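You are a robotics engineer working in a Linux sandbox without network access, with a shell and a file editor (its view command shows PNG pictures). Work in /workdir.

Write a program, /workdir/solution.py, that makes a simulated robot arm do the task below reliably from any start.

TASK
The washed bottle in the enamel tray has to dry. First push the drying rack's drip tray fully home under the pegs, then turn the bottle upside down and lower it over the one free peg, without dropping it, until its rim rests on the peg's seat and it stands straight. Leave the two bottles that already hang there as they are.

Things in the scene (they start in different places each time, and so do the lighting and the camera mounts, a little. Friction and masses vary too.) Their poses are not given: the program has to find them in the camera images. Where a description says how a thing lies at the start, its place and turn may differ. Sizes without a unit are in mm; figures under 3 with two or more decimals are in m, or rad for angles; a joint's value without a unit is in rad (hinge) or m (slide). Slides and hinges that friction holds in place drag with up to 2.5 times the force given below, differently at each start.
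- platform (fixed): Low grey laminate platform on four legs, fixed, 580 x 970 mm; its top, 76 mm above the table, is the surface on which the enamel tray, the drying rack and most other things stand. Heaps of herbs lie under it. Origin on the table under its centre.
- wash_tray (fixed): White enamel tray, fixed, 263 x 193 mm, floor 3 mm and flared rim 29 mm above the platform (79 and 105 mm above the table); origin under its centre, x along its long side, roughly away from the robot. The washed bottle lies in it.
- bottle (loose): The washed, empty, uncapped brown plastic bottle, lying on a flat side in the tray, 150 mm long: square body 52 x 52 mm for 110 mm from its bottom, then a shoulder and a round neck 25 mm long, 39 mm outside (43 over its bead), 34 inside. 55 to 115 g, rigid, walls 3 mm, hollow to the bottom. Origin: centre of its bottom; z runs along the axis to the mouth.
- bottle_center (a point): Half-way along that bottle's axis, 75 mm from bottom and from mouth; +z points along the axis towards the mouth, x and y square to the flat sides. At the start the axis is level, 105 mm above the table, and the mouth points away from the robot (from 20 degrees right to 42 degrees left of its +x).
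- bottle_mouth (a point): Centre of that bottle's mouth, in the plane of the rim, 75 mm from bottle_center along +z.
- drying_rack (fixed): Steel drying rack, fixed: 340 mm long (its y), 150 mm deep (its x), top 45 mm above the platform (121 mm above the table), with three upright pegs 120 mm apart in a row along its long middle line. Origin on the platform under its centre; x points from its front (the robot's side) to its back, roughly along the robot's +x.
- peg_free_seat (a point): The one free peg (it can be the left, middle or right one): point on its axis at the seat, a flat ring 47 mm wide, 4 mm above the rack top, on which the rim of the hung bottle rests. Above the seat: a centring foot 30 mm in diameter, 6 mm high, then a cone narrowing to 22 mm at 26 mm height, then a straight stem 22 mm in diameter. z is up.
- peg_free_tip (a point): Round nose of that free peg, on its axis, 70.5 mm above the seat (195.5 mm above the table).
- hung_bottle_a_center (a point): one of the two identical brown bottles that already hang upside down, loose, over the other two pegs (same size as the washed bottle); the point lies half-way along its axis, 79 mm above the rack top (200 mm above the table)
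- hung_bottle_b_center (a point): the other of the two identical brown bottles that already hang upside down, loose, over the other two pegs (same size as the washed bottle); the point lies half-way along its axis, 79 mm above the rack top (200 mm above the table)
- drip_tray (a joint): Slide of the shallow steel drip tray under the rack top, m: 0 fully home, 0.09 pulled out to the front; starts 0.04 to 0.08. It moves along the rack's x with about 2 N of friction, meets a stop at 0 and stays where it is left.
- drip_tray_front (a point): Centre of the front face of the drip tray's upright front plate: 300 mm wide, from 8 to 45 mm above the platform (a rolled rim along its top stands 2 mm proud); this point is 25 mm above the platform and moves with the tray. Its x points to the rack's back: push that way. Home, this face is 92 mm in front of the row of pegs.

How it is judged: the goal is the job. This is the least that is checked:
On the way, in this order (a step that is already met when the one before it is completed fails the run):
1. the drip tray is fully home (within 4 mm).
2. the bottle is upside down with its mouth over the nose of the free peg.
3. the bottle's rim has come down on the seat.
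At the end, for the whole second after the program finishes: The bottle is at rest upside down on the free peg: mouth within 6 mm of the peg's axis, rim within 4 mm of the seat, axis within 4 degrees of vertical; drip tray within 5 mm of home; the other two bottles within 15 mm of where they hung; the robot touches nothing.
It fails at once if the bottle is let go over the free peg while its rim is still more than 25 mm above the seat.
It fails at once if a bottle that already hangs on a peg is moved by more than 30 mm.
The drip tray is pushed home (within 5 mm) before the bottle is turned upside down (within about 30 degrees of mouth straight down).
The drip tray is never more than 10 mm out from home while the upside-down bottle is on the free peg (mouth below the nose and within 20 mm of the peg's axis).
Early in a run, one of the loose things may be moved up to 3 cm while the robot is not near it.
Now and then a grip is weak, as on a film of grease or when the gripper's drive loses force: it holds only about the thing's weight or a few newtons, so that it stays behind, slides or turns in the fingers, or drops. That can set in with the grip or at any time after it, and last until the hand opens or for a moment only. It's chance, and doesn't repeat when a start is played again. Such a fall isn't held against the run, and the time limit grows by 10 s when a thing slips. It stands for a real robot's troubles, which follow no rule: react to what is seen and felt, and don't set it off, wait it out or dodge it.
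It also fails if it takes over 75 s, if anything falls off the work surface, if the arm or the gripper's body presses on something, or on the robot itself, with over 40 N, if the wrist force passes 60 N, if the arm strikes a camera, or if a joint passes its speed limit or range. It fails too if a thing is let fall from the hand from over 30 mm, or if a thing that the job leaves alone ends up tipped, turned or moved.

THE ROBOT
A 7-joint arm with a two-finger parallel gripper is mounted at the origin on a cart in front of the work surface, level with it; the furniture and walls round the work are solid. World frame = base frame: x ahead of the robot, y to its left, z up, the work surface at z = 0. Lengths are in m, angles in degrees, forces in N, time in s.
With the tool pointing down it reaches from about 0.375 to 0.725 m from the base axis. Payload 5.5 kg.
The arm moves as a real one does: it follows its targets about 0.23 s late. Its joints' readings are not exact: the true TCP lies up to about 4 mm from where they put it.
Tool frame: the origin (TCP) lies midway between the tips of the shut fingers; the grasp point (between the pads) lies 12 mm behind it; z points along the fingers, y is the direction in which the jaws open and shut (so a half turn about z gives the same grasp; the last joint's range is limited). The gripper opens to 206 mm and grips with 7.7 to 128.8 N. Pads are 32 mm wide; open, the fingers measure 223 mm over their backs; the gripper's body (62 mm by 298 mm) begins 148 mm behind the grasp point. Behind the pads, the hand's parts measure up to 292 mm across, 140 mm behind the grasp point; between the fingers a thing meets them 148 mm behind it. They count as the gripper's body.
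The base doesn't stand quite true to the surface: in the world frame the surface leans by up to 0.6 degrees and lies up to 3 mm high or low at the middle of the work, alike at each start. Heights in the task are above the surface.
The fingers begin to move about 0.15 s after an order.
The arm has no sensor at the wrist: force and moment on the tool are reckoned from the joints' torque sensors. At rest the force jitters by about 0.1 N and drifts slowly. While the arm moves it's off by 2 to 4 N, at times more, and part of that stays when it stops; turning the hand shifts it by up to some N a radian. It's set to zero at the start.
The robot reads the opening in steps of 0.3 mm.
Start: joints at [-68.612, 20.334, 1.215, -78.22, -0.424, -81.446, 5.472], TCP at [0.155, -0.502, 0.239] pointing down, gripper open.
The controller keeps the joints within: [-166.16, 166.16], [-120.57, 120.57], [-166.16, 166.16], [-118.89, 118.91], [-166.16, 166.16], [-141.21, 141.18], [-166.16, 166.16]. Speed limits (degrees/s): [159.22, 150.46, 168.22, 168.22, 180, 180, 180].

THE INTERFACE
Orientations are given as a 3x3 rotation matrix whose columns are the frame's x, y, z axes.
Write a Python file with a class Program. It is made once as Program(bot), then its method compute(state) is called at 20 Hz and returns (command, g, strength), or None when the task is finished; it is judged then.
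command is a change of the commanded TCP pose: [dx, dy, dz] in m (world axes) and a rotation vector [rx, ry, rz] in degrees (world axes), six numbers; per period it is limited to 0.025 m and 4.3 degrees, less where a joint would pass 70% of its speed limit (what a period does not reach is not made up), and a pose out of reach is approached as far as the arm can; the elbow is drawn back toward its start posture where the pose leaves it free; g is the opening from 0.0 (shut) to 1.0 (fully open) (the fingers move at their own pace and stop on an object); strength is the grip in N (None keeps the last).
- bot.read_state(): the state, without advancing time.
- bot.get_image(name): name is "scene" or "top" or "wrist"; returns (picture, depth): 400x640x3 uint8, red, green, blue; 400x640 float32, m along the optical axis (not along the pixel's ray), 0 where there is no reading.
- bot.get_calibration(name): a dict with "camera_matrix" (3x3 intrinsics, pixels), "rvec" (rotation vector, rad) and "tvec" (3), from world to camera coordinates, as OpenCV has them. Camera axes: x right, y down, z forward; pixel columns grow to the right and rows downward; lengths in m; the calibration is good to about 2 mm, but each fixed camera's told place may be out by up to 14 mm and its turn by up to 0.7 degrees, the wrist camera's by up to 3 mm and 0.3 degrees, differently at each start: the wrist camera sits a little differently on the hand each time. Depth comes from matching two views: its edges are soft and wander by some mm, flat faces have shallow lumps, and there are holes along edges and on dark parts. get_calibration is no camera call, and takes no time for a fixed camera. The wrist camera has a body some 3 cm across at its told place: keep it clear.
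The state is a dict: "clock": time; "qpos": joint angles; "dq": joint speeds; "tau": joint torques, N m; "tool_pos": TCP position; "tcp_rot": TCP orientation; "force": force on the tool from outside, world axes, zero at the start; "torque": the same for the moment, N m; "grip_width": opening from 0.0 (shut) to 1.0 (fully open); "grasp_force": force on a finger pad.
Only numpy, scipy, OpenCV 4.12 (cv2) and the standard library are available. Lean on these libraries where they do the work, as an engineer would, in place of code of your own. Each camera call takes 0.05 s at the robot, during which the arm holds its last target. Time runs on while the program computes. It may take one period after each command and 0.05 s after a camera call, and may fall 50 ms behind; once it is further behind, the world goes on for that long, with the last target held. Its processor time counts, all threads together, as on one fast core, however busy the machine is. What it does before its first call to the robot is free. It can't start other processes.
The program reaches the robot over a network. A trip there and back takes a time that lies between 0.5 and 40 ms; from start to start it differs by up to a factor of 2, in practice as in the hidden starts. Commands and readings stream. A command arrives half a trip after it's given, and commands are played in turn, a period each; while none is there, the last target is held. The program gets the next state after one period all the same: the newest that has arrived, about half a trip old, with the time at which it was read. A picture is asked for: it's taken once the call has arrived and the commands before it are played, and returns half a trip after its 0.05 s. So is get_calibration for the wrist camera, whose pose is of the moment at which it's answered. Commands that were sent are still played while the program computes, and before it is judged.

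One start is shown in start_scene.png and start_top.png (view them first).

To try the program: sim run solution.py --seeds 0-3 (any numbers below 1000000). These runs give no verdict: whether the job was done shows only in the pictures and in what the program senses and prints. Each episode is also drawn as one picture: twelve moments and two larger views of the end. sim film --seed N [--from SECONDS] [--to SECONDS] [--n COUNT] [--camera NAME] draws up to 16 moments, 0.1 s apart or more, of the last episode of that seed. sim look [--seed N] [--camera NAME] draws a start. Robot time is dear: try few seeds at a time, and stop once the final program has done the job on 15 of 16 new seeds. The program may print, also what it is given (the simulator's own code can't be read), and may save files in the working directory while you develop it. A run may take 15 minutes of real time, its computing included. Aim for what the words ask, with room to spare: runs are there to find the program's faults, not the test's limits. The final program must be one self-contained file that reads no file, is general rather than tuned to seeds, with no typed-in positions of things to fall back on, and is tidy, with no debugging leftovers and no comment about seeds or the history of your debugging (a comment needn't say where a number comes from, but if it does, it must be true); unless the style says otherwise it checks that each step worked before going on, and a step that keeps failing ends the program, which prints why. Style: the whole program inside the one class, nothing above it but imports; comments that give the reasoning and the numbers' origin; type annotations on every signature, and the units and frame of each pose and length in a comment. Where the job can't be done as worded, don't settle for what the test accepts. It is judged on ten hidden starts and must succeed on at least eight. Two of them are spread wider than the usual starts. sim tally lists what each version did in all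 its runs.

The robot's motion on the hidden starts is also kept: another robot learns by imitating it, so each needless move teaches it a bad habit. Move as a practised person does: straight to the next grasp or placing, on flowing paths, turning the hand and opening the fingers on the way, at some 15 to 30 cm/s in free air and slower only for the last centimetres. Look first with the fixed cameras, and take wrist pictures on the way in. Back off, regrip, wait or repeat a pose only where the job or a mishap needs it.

View /workdir/start_scene.png

View /workdir/start_top.png

```bash
cd /workdir; ls -la; sim --help; sim run --help; sim film --help; sim look --help; nproc; python3 -c "import numpy,scipy,cv2;print(numpy.__version__,scipy.__version__,cv2.__version__)"; python3 -c "import matplotlib"
```

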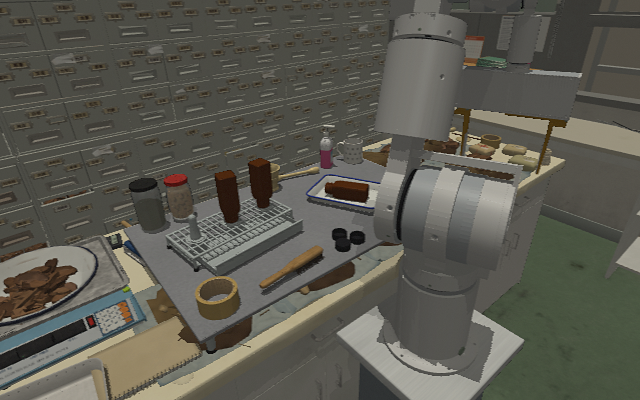

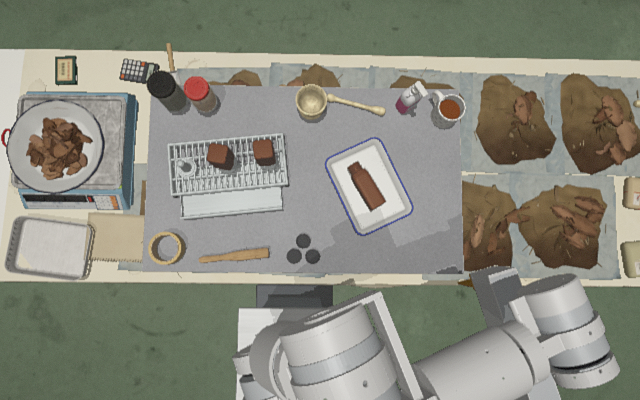

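```text
total 788
drwxr-xr-x  3 agent agent   4096 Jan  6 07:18 .
drwxr-xr-x 23 root  root    4096 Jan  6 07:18 ..
drwxr-xr-x  2 agent agent   4096 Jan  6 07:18 pics
-rw-r--r--  1 agent agent 379239 Jan  1  1970 start_scene.png
-rw-r--r--  1 agent agent 410020 Jan  1  1970 start_top.png
usage: sim [-h] {run,look,film,tally} ...

positional arguments:
  {run,look,film,tally}

options:
  -h, --help            show this help message and exit
usage: sim run [-h] [--seeds SEEDS] [--film] program

positional arguments:
  program

options:
  -h, --help     show this help message and exit
  --seeds SEEDS
  --film
usage: sim film [-h] [--seed SEED] [--from START] [--to STOP] [--n N]
                [--camera CAMERA]

options:
  -h, --help       show this help message and exit
  --seed SEED
  --from START
  --to STOP
  --n N
  --camera CAMERA
usage: sim look [-h] [--seed SEED] [--camera CAMERA]

options:
  -h, --help       show this help message and exit
  --seed SEED
  --camera CAMERA
4
2.3.5 1.16.1 4.12.0
Traceback (most recent call last):
  File "<string>", line 1, in <module>
    import matplotlib
ModuleNotFoundError: No module named 'matplotlib'
```

```bash
cd /workdir; mkdir -p dev data; cat > dev/cap.py <<'E'
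import numpy as np, pickle, time, os
class Program:
    def __init__(s,bot):
        s.bot=bot
    def compute(s,st):
        d={'state':st}
        for n in ('scene','top','wrist'):
            d[n]=(*s.bot.get_image(n),s.bot.get_calibration(n))
        k=len([f for f in os.listdir('/workdir/data') if f.startswith('cap')])
        pickle.dump(d,open('/workdir/data/cap_%d.pkl'%time.time_ns(),'wb'))
        print(st); print([d[n][2] for n in ('scene','top','wrist')])
        return None
E
sim run dev/cap.py --seeds 0-5; ls data pics; sim look --seed 0 --camera wrist
```

```text
seed 0: ran (1.56 s)
  peaks (forces smoothed over 0.04 s; joint_speed as a share of its limit): {'wrist_N': 0.04, 'joint_speed': 0.0}
  printed:
    {'clock': 0.0, 'qpos': array([-68.6116214 ,  20.3497286 ,   1.21869849, -78.26205626,
            -0.41999276, -81.44673119,   5.47224252]), 'dq': array([-0.13184019, -0.05186851, -0.1021197 ,  0.01999141,  0.0617487 ,
            0.19317722,  0.02935085]), 'tau': array([-5.79992315e-01, -7.27809727e+01, -3.83986337e+00,  2.88841015e+01,
           -2.21346043e+00,  4.98197900e-02,  4.02536128e-03]), 'tool_pos': array([ 0.15450051, -0.50135118,  0.23810294]), 'tcp_rot': array([[ 2.94401446e-01, -9.55681818e-01, -2.25303135e-04],
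           [-9.55681369e-01, -2.94401526e-01,  9.28071662e-04],
           [-9.53270801e-04, -5.79076310e-05, -9.99999544e-01]]), 'force': array([0., 0., 0.]), 'torque': array([-0.00250296, -0.00161901, -0.00376485]), 'grasp_force': 0.0, 'grip_width': 1.0001556420233464}
    [{'camera_matrix': array([[384.61260913,   0.        , 317.1429665 ],
           [  0.        , 384.61260913, 196.49538587],
           [  0.        ,   0.        ,   1.        ]]), 'rvec': array([ 0.97579214, -2.14293395,  1.26465245]), 'tvec': array([0.24535637, 0.29894068, 0.89142659])}, {'camera_matrix': array([[453.40687924,   0.        , 315.44420304],
           [  0.        , 453.40687924, 196.83574717],
           [  0.        ,   0.        ,   1.        ]]), 'rvec': array([ 2.15340767, -2.16067129,  0.12319018]), 'tvec': array([-0.03957852,  0.52506016,  1.39130632])}, {'camera_matrix': array([[437.08995861,   0.        , 315.07452408],
           [  0.        , 437.08995861, 199.99723128],
           [  0.        ,   0.        ,   1.        ]]), 'rvec': array([-0.46281326,  3.0676227 ,  0.27871814]), 'tvec': array([0.00536121, 0.49285308, 0.59363938])}]
seed 1: ran (1.52 s)
  peaks (forces smoothed over 0.04 s; joint_speed as a share of its limit): {'wrist_N': 0.04, 'joint_speed': 0.0}
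  printed:
    {'clock': 0.0, 'qpos': array([-68.61130429,  20.35001922,   1.21825625, -78.26237191,
            -0.41990318, -81.44589241,   5.47161573]), 'dq': array([-0.1123619 , -0.00240063,  0.15201239,  0.13522401,  0.07846899,
            0.0920697 ,  0.06751236]), 'tau': array([-5.79406315e-01, -7.27766124e+01, -3.83776716e+00,  2.88892920e+01,
           -2.20957624e+00,  5.14944874e-02,  3.95708922e-03]), 'tool_pos': array([ 0.1545012 , -0.5013538 ,  0.23809856]), 'tcp_rot': array([[ 2.94410088e-01, -9.55679156e-01, -2.24709790e-04],
           [-9.55678711e-01, -2.94410168e-01,  9.23982691e-04],
           [-9.49187846e-04, -5.72794626e-05, -9.99999548e-01]]), 'force': array([0., 0., 0.]), 'torque': array([ 0.00371519, -0.00850019,  0.00251487]), 'grasp_force': 0.0, 'grip_width': 1.0001556420233464}
    [{'camera_matrix': array([[384.61260913,   0.        , 317.1429665 ],
           [  0.        , 384.61260913, 196.49538587],
           [  0.        ,   0.        ,   1.        ]]), 'rvec': array([ 1.02736693, -2.11013195,  1.26403498]), 'tvec': array([0.28765248, 0.3081131 , 0.87812264])}, {'camera_matrix': array([[453.40687924,   0.        , 315.44420304],
           [  0.        , 453.40687924, 196.83574717],
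           [  0.        ,   0.        ,   1.        ]]), 'rvec': array([ 2.14815895, -2.19001022,  0.09675185]), 'tvec': array([-0.03929372,  0.48132637,  1.39357245])}, {'camera_matrix': array([[437.08995861,   0.        , 315.07452408],
           [  0.        , 437.08995861, 199.99723128],
           [  0.        ,   0.        ,   1.        ]]), 'rvec': array([-0.46281363,  3.0676223 ,  0.27871833]), 'tvec': array([0.00536039, 0.49285251, 0.59364097])}]
seed 2: ran (1.57 s)
  peaks (forces smoothed over 0.04 s; joint_speed as a share of its limit): {'wrist_N': 0.04, 'joint_speed': 0.0}
  printed:
    {'clock': 0.0, 'qpos': array([-68.61087746,  20.35003007,   1.21846021, -78.26208583,
            -0.42024819, -81.445638  ,   5.47182706]), 'dq': array([ 0.08439544,  0.05074518,  0.08802079, -0.07711671,  0.06202569,
            0.02410411,  0.02633766]), 'tau': array([-5.80070978e-01, -7.27806147e+01, -3.84428412e+00,  2.88840539e+01,
           -2.21226585e+00,  5.01157238e-02, -6.91095875e-04]), 'tool_pos': array([ 0.15450606, -0.50135785,  0.23810047]), 'tcp_rot': array([[ 2.94417696e-01, -9.55676812e-01, -2.25514521e-04],
           [-9.55676377e-01, -2.94417778e-01,  9.13609162e-04],
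           [-9.39510575e-04, -5.34638046e-05, -9.99999557e-01]]), 'force': array([0., 0., 0.]), 'torque': array([ 0.00093566,  0.00488139, -0.00265859]), 'grasp_force': 0.0, 'grip_width': 1.0001556420233464}
    [{'camera_matrix': array([[384.61260913,   0.        , 317.1429665 ],
           [  0.        , 384.61260913, 196.49538587],
           [  0.        ,   0.        ,   1.        ]]), 'rvec': array([ 1.02498704, -2.12538201,  1.26550184]), 'tvec': array([0.249592  , 0.30054092, 0.89716853])}, {'camera_matrix': array([[453.40687924,   0.        , 315.44420304],
           [  0.        , 453.40687924, 196.83574717],
           [  0.        ,   0.        ,   1.        ]]), 'rvec': array([ 2.11898962, -2.18661471,  0.11473236]), 'tvec': array([-0.03512738,  0.51345682,  1.42004717])}, {'camera_matrix': array([[437.08995861,   0.        , 315.07452408],
           [  0.        , 437.08995861, 199.99723128],
           [  0.        ,   0.        ,   1.        ]]), 'rvec': array([-0.46281294,  3.06762251,  0.2787182 ]), 'tvec': array([0.00536136, 0.49285088, 0.59364156])}]
seed 3: ran (1.57 s)
  peaks (forces smoothed over 0.04 s; joint_speed as a share of its limit): {'wrist_N': 0.04, 'joint_speed': 0.0}
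  printed:
    {'clock': 0.0, 'qpos': array([-68.61118502,  20.34997301,   1.21814348, -78.26212187,
            -0.41947639, -81.4460595 ,   5.47192706]), 'dq': array([ 0.01486606,  0.0770341 , -0.01809096, -0.0461032 , -0.00250784,
           -0.09008485,  0.00896715]), 'tau': array([-5.75644040e-01, -7.27787527e+01, -3.84200761e+00,  2.88800718e+01,
           -2.21237922e+00,  5.26466068e-02,  4.86712241e-03]), 'tool_pos': array([ 0.15450472, -0.50135314,  0.23810019]), 'tcp_rot': array([[ 2.94404031e-01, -9.55681024e-01, -2.17700653e-04],
           [-9.55680579e-01, -2.94404105e-01,  9.24473800e-04],
           [-9.47594033e-04, -6.41165278e-05, -9.99999549e-01]]), 'force': array([0., 0., 0.]), 'torque': array([-0.00247262, -0.00343739, -0.00525637]), 'grasp_force': 0.0, 'grip_width': 1.0001556420233464}
    [{'camera_matrix': array([[384.61260913,   0.        , 317.1429665 ],
           [  0.        , 384.61260913, 196.49538587],
           [  0.        ,   0.        ,   1.        ]]), 'rvec': array([ 1.06110728, -2.10072544,  1.28787728]), 'tvec': array([0.26333078, 0.3257445 , 0.89242735])}, {'camera_matrix': array([[453.40687924,   0.        , 315.44420304],
           [  0.        , 453.40687924, 196.83574717],
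           [  0.        ,   0.        ,   1.        ]]), 'rvec': array([ 2.152165  , -2.17916709,  0.10544875]), 'tvec': array([-0.05440292,  0.50197867,  1.42011618])}, {'camera_matrix': array([[437.08995861,   0.        , 315.07452408],
           [  0.        , 437.08995861, 199.99723128],
           [  0.        ,   0.        ,   1.        ]]), 'rvec': array([-0.46281294,  3.06762251,  0.2787182 ]), 'tvec': array([0.00536121, 0.49285211, 0.59364023])}]
seed 4: ran (1.54 s)
  peaks (forces smoothed over 0.04 s; joint_speed as a share of its limit): {'wrist_N': 0.04, 'joint_speed': 0.0}
  printed:
    {'clock': 0.0, 'qpos': array([-68.61122955,  20.35003257,   1.21837066, -78.2618676 ,
            -0.41983703, -81.44608112,   5.47123891]), 'dq': array([-0.0371509 , -0.05585386, -0.05295604,  0.05140607,  0.04857902,
           -0.03572032,  0.00862178]), 'tau': array([-5.78506175e-01, -7.27841436e+01, -3.84360104e+00,  2.88848536e+01,
           -2.21436281e+00,  5.58560958e-02, -1.74740114e-03]), 'tool_pos': array([ 0.15450455, -0.50135606,  0.23810145]), 'tcp_rot': array([[ 2.94419185e-01, -9.55676354e-01, -2.20989741e-04],
           [-9.55675914e-01, -2.94419262e-01,  9.19801750e-04],
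           [-9.44096420e-04, -5.96127095e-05, -9.99999553e-01]]), 'force': array([0., 0., 0.]), 'torque': array([ 0.00976328, -0.00701239,  0.01048464]), 'grasp_force': 0.0, 'grip_width': 1.0001556420233464}
    [{'camera_matrix': array([[384.61260913,   0.        , 317.1429665 ],
           [  0.        , 384.61260913, 196.49538587],
           [  0.        ,   0.        ,   1.        ]]), 'rvec': array([ 1.03754928, -2.13446113,  1.26942871]), 'tvec': array([0.2675542 , 0.31735547, 0.91198964])}, {'camera_matrix': array([[453.40687924,   0.        , 315.44420304],
           [  0.        , 453.40687924, 196.83574717],
           [  0.        ,   0.        ,   1.        ]]), 'rvec': array([ 2.11637316, -2.1989235 ,  0.13040384]), 'tvec': array([-0.04134641,  0.52146285,  1.37292865])}, {'camera_matrix': array([[437.08995861,   0.        , 315.07452408],
           [  0.        , 437.08995861, 199.99723128],
           [  0.        ,   0.        ,   1.        ]]), 'rvec': array([-0.462813  ,  3.06762226,  0.27871824]), 'tvec': array([0.00535992, 0.49285306, 0.59364121])}]
seed 5: ran (1.57 s)
  peaks (forces smoothed over 0.04 s; joint_speed as a share of its limit): {'wrist_N': 0.04, 'joint_speed': 0.0}
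  printed:
    {'clock': 0.0, 'qpos': array([-68.61116113,  20.34969632,   1.21828821, -78.26260546,
            -0.41977679, -81.44647957,   5.47114286]), 'dq': array([-0.06397209, -0.11477685,  0.04870104,  0.01791496,  0.05620573,
           -0.17703595, -0.06860673]), 'tau': array([-5.76687464e-01, -7.27852027e+01, -3.83960466e+00,  2.88780647e+01,
           -2.21514966e+00,  4.90328267e-02,  5.80477277e-03]), 'tool_pos': array([ 0.15450122, -0.50134705,  0.23809988]), 'tcp_rot': array([[ 2.94420576e-01, -9.55675925e-01, -2.25961919e-04],
           [-9.55675471e-01, -2.94420657e-01,  9.32869667e-04],
           [-9.58048939e-04, -5.87097609e-05, -9.99999539e-01]]), 'force': array([0., 0., 0.]), 'torque': array([-0.00082511,  0.00220856,  0.00354034]), 'grasp_force': 0.0, 'grip_width': 1.0001556420233464}
    [{'camera_matrix': array([[384.61260913,   0.        , 317.1429665 ],
           [  0.        , 384.61260913, 196.49538587],
           [  0.        ,   0.        ,   1.        ]]), 'rvec': array([ 1.01502623, -2.08723506,  1.29256224]), 'tvec': array([0.28972739, 0.329754  , 0.88367587])}, {'camera_matrix': array([[453.40687924,   0.        , 315.44420304],
           [  0.        , 453.40687924, 196.83574717],
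           [  0.        ,   0.        ,   1.        ]]), 'rvec': array([ 2.12508737, -2.18002653,  0.13517455]), 'tvec': array([-0.04473197,  0.51228158,  1.40412144])}, {'camera_matrix': array([[437.08995861,   0.        , 315.07452408],
           [  0.        , 437.08995861, 199.99723128],
           [  0.        ,   0.        ,   1.        ]]), 'rvec': array([-0.46281326,  3.0676227 ,  0.27871814]), 'tvec': array([0.0053619 , 0.49285112, 0.59364061])}]
6 run
data:
cap_1799219989667609415.pkl
cap_1799219989721549914.pkl
cap_1799219989732423240.pkl
cap_1799219989949892298.pkl
cap_1799219996975931688.pkl
cap_1799219997088502455.pkl

pics:
picture: /workdir/pics/look_1.png
```

```bash
cd /workdir; cat > dev/u.py <<'E'
import numpy as np, cv2, pickle, glob
def cloud(dep,cal):
    K=cal['camera_matrix'];R=cv2.Rodrigues(np.array(cal['rvec'],float))[0];t=np.array(cal['tvec']).ravel()
    v,u=np.mgrid[:400,:640]
    P=np.stack([(u-K[0,2])/K[0,0]*dep,(v-K[1,2])/K[1,1]*dep,dep],-1)
    return (P-t)@R
def campose(cal):
    R=cv2.Rodrigues(np.array(cal['rvec'],float))[0];t=np.array(cal['tvec']).ravel()
    return R.T,-R.T@t
def hm(z,lo,hi,valid):
    c=cv2.applyColorMap(np.clip((z-lo)/(hi-lo)*255,0,255).astype(np.uint8),cv2.COLORMAP_TURBO);c[~valid]=0;return c
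E
cat > dev/v1.py <<'E'
from u import *
ims=[]
for f in sorted(glob.glob('../data/cap*')):
    d=pickle.load(open(f,'rb'))
    im,dep,cal=d['top'];P=cloud(dep,cal)
    s=np.s_[60:290,120:490]
    ims.append(np.hstack([im[s][...,::-1],hm(P[...,2],.05,.3,dep>0)[s]]))
cv2.imwrite('../pics/a.png',cv2.resize(np.vstack(ims[:3]),None,fx=2,fy=2,interpolation=cv2.INTER_NEAREST))
cv2.imwrite('../pics/b.png',cv2.resize(np.vstack(ims[3:]),None,fx=2,fy=2,interpolation=cv2.INTER_NEAREST))
for n in ('scene','top','wrist'):print(n,campose(d[n][2]))
R,p=campose(d['wrist'][2]);s=d['state'];print(s['tcp_rot'].T@R,s['tcp_rot'].T@(p-s['tool_pos']))
o=[]
for n,hi in(('scene',.3),('wrist',.4)):
    im,dep,cal=d[n];P=cloud(dep,cal);o.append(np.hstack([im[...,::-1],hm(P[...,2],0,hi,dep>0)]))
cv2.imwrite('../pics/c.png',np.vstack(o))
E
cd dev; python3 v1.py
```

View /workdir/pics/a.png

View /workdir/pics/b.png

View /workdir/pics/c.png

```text
scene (array([[-0.60954994, -0.33893327,  0.71664016],
       [-0.79258774,  0.27871344, -0.54233153],
       [-0.01592304, -0.89857836, -0.43852411]]), array([-0.34490971,  0.61697279,  0.68843632]))
top (array([[-0.02515978, -0.99132622,  0.12899342],
       [-0.99966809,  0.02566414,  0.00224899],
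       [-0.00553998, -0.12889402, -0.9916429 ]]), array([ 0.3255903 , -0.06102224,  1.45816928]))
wrist (array([[-9.55495721e-01, -2.90216606e-01, -5.29362659e-02],
       [-2.95004866e-01,  9.39842922e-01,  1.72242301e-01],
       [-2.35801267e-04,  1.80193238e-01, -9.83631202e-01]]), array([ 0.17958197, -0.56387088,  0.49511625]))
[[ 6.11539970e-04 -9.83803202e-01 -1.79250901e-01]
 [ 9.99999797e-01  6.33273903e-04 -6.40278420e-05]
 [ 1.76505714e-04 -1.79250826e-01  9.83803390e-01]] [ 0.06689055 -0.00557584 -0.25708025]
```

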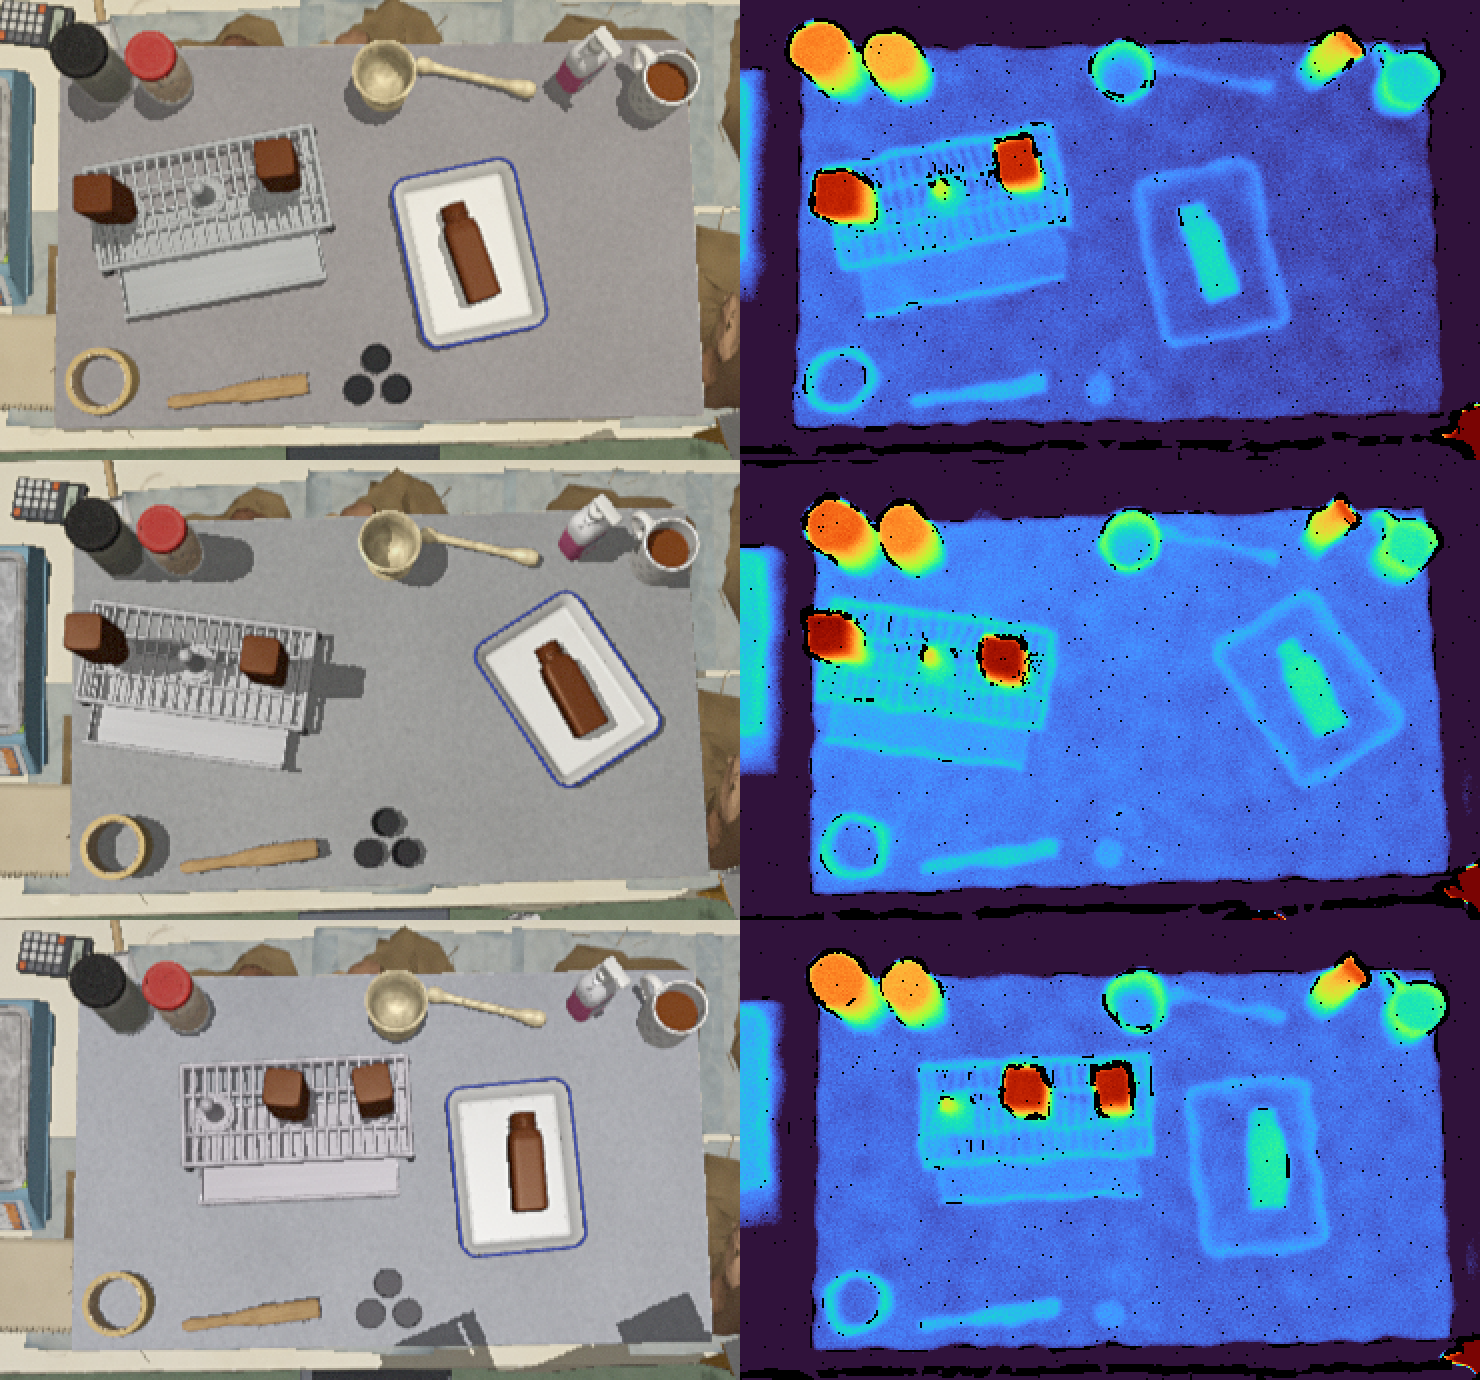

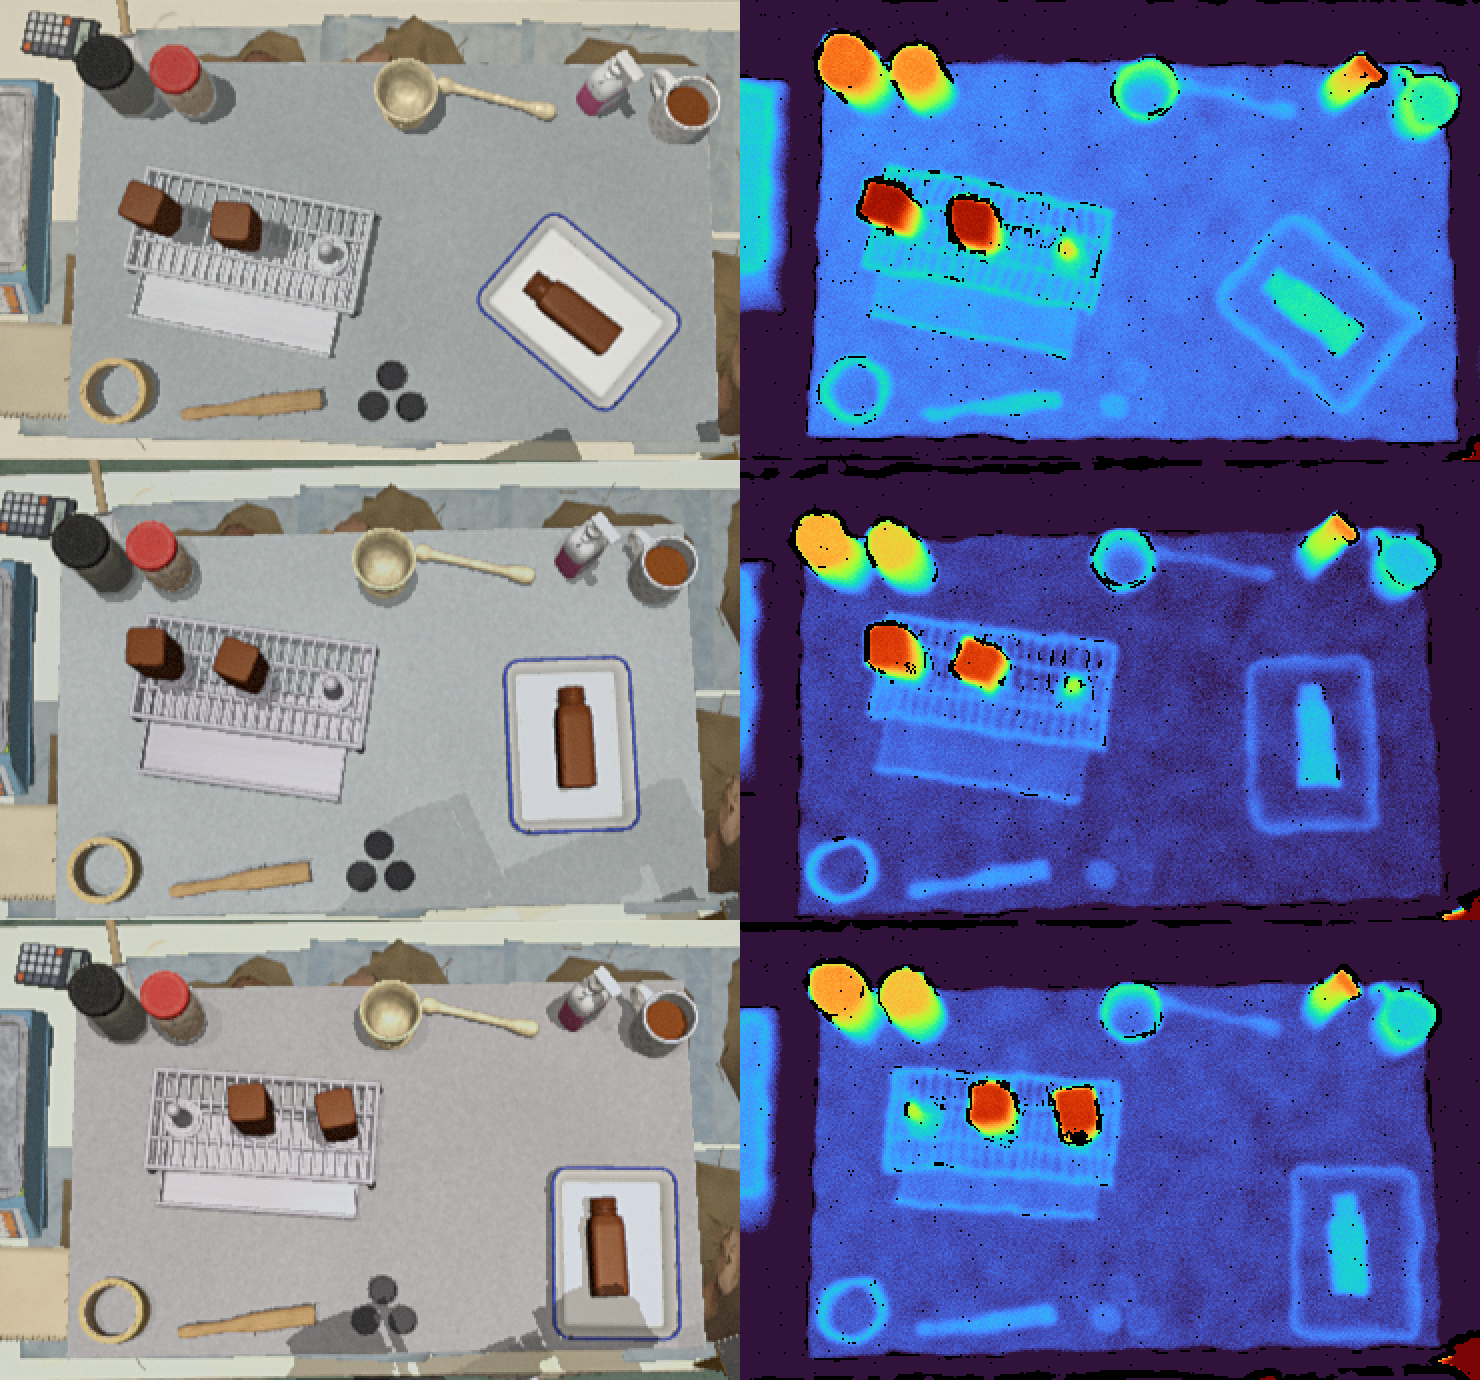

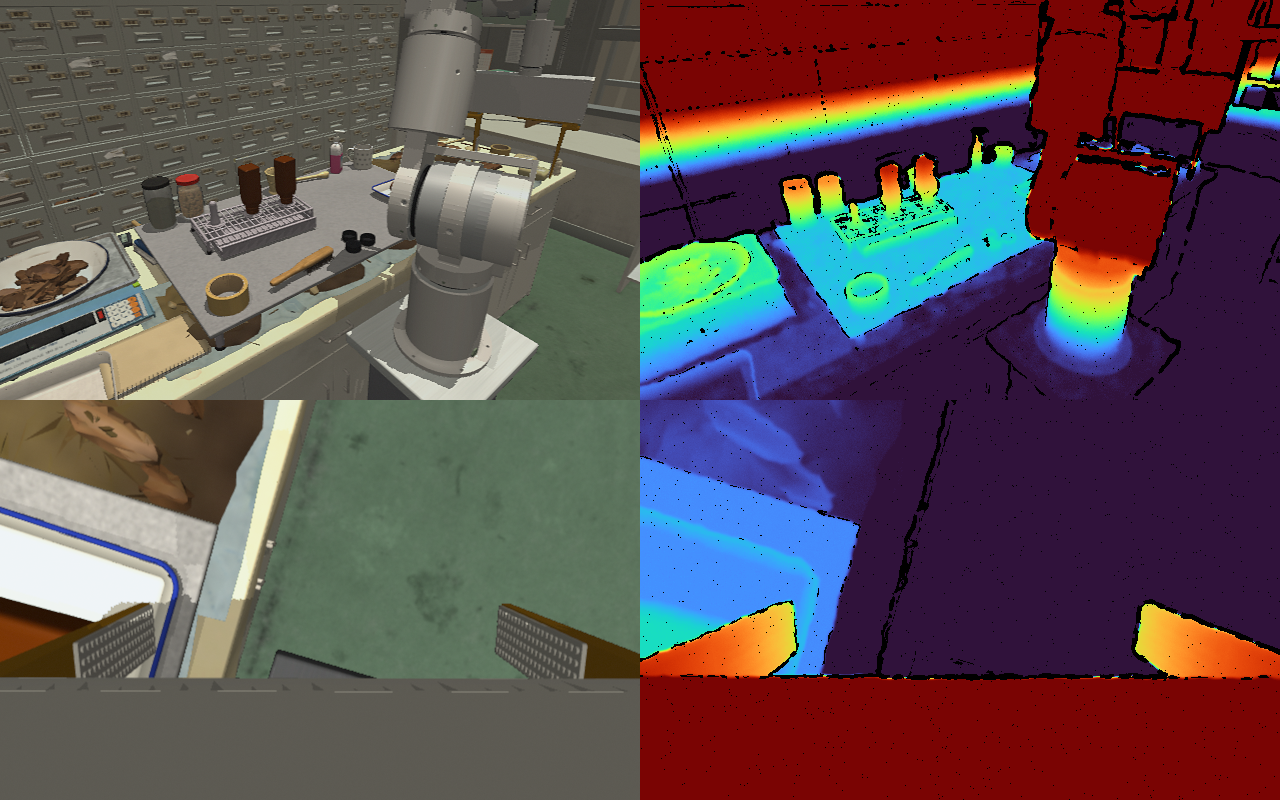

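```bash
cd /workdir; cat > dev/kin.py <<'E'
import numpy as np, pickle, time, os
from scipy.spatial.transform import Rotation as Rot, Slerp
def ori(az,tilt,roll):
    R0=np.array([[1,0,0],[0,-1,0],[0,0,-1.]])
    return (Rot.from_euler('z',az,degrees=True)*Rot.from_euler('y',-tilt,degrees=True)*Rot.from_matrix(R0)*Rot.from_euler('z',roll,degrees=True))
class Program:
    def __init__(s,bot):
        s.bot=bot;s.log=[];s.pics=[];s.g=s.run()
    def snap(s):
        d={'state':s.bot.read_state()}
        for n in ('scene','top','wrist'):
            d[n]=(*s.bot.get_image(n),s.bot.get_calibration(n))
        s.pics.append(d)
    def go(s,p,R,T,g):
        p0=s.p.copy();sl=Slerp([0,1],Rot.concatenate([s.R,R]));n=int(T*20)
        for i in range(1,n+1):
            u=i/n;u=u*u*(3-2*u)
            pn=p0+(np.array(p)-p0)*u;Rn=sl(u)
            c=np.r_[pn-s.p,(Rn*s.R.inv()).as_rotvec(degrees=True)];s.p,s.R=pn,Rn
            yield c,g,None
        for i in range(12): yield np.zeros(6),g,None
        print(np.round(s.st['qpos'],1),np.round(s.st['tool_pos']-s.p,4),s.st['force'].round(1),s.st['grip_width'])
        s.snap()
    def run(s):
        s.p=s.st['tool_pos'].copy();s.R=Rot.from_matrix(s.st['tcp_rot'])
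        yield from s.go([.48,-.25,.3],ori(10,0,0),2.2,0.5)
        yield from s.go([.55,-.25,.3],ori(30,25,0),1.5,0.4)
        yield from s.go([.45,.15,.34],ori(0,0,0),2.5,0.0)
        yield from s.go([.5,.2,.36],ori(90,0,0),2,0.0)
        yield from s.go([.55,.2,.40],ori(-60,45,-180),2.5,0.3)
        yield from s.go([.55,.2,.40],ori(-50,60,-180),1.5,0.3)
    def compute(s,st):
        s.st=st
        try:
            c=next(s.g);s.log.append((st,s.p.copy(),s.R.as_matrix(),c[1]));return c
        except StopIteration:
            pickle.dump((s.log,s.pics),open('/workdir/data/kin.pkl','wb'));return None
E
sim run dev/kin.py --seeds 0; ls pics
```

```text
seed 0: ran (18.67 s)
  peaks (forces smoothed over 0.04 s; joint_speed as a share of its limit): {'wrist_N': 1.51, 'joint_speed': 0.35}
  printed:
    [-34.7  18.4  18.  -70.9  -5.7 -91.5 -27.7] [-0.0008 -0.0021  0.0006] [-6.8 -3.4 -1. ] 0.5000778210116732
    [-46.2  16.5  11.2 -76.5  20.  -77.3 -68.4] [-0.0008 -0.0011  0.0002] [-7.6 -5.3 -2.6] 0.39953307392996107
    [ 10.1   9.7  17.7 -76.2  -3.1 -94.5  27.5] [ 0.0006 -0.0017  0.0005] [-6.9 -2.8  0.4] 0.0026459143968871595
    [  14.4   18.6   19.7  -61.1   -6.4 -101.2  -58.1] [ 0.0007 -0.0016  0.0006] [ -5.8 -10.5  -1.8] 0.0026459143968871595
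    [  51.5   32.     5.7  -62.4  -44.  -105.3  -67.6] [ 0.0004 -0.0015  0.0007] [ -2.5 -10.4   2.7] 0.3003112840466926
    [ 67.5  32.1  -8.1 -80.7 -50.7 -93.8 -61.1] [ 0.001  -0.0012  0.0023] [-1.2 -9.2  4.2] 0.3003112840466926
seed 0 drawn, picture: /workdir/pics/film_7_0.png
1 run
a.png
b.png
c.png
film_7_0.png
look_1.png
```

View /workdir/pics/film_7_0.png

```bash
cd /workdir/dev; cat > v2.py <<'E'
from u import *
log,pics=pickle.load(open('../data/kin.pkl','rb'))
o=[]
for d in pics:
    im,dep,cal=d['wrist'];P=cloud(dep,cal)
    o.append(np.hstack([d['scene'][0][...,::-1],im[...,::-1],hm(P[...,2],0.05,.35,dep>0)]))
cv2.imwrite('../pics/a.png',np.vstack(o[:3]));cv2.imwrite('../pics/b.png',np.vstack(o[3:]))
E
python3 v2.py
```

View /workdir/pics/a.png

View /workdir/pics/b.png

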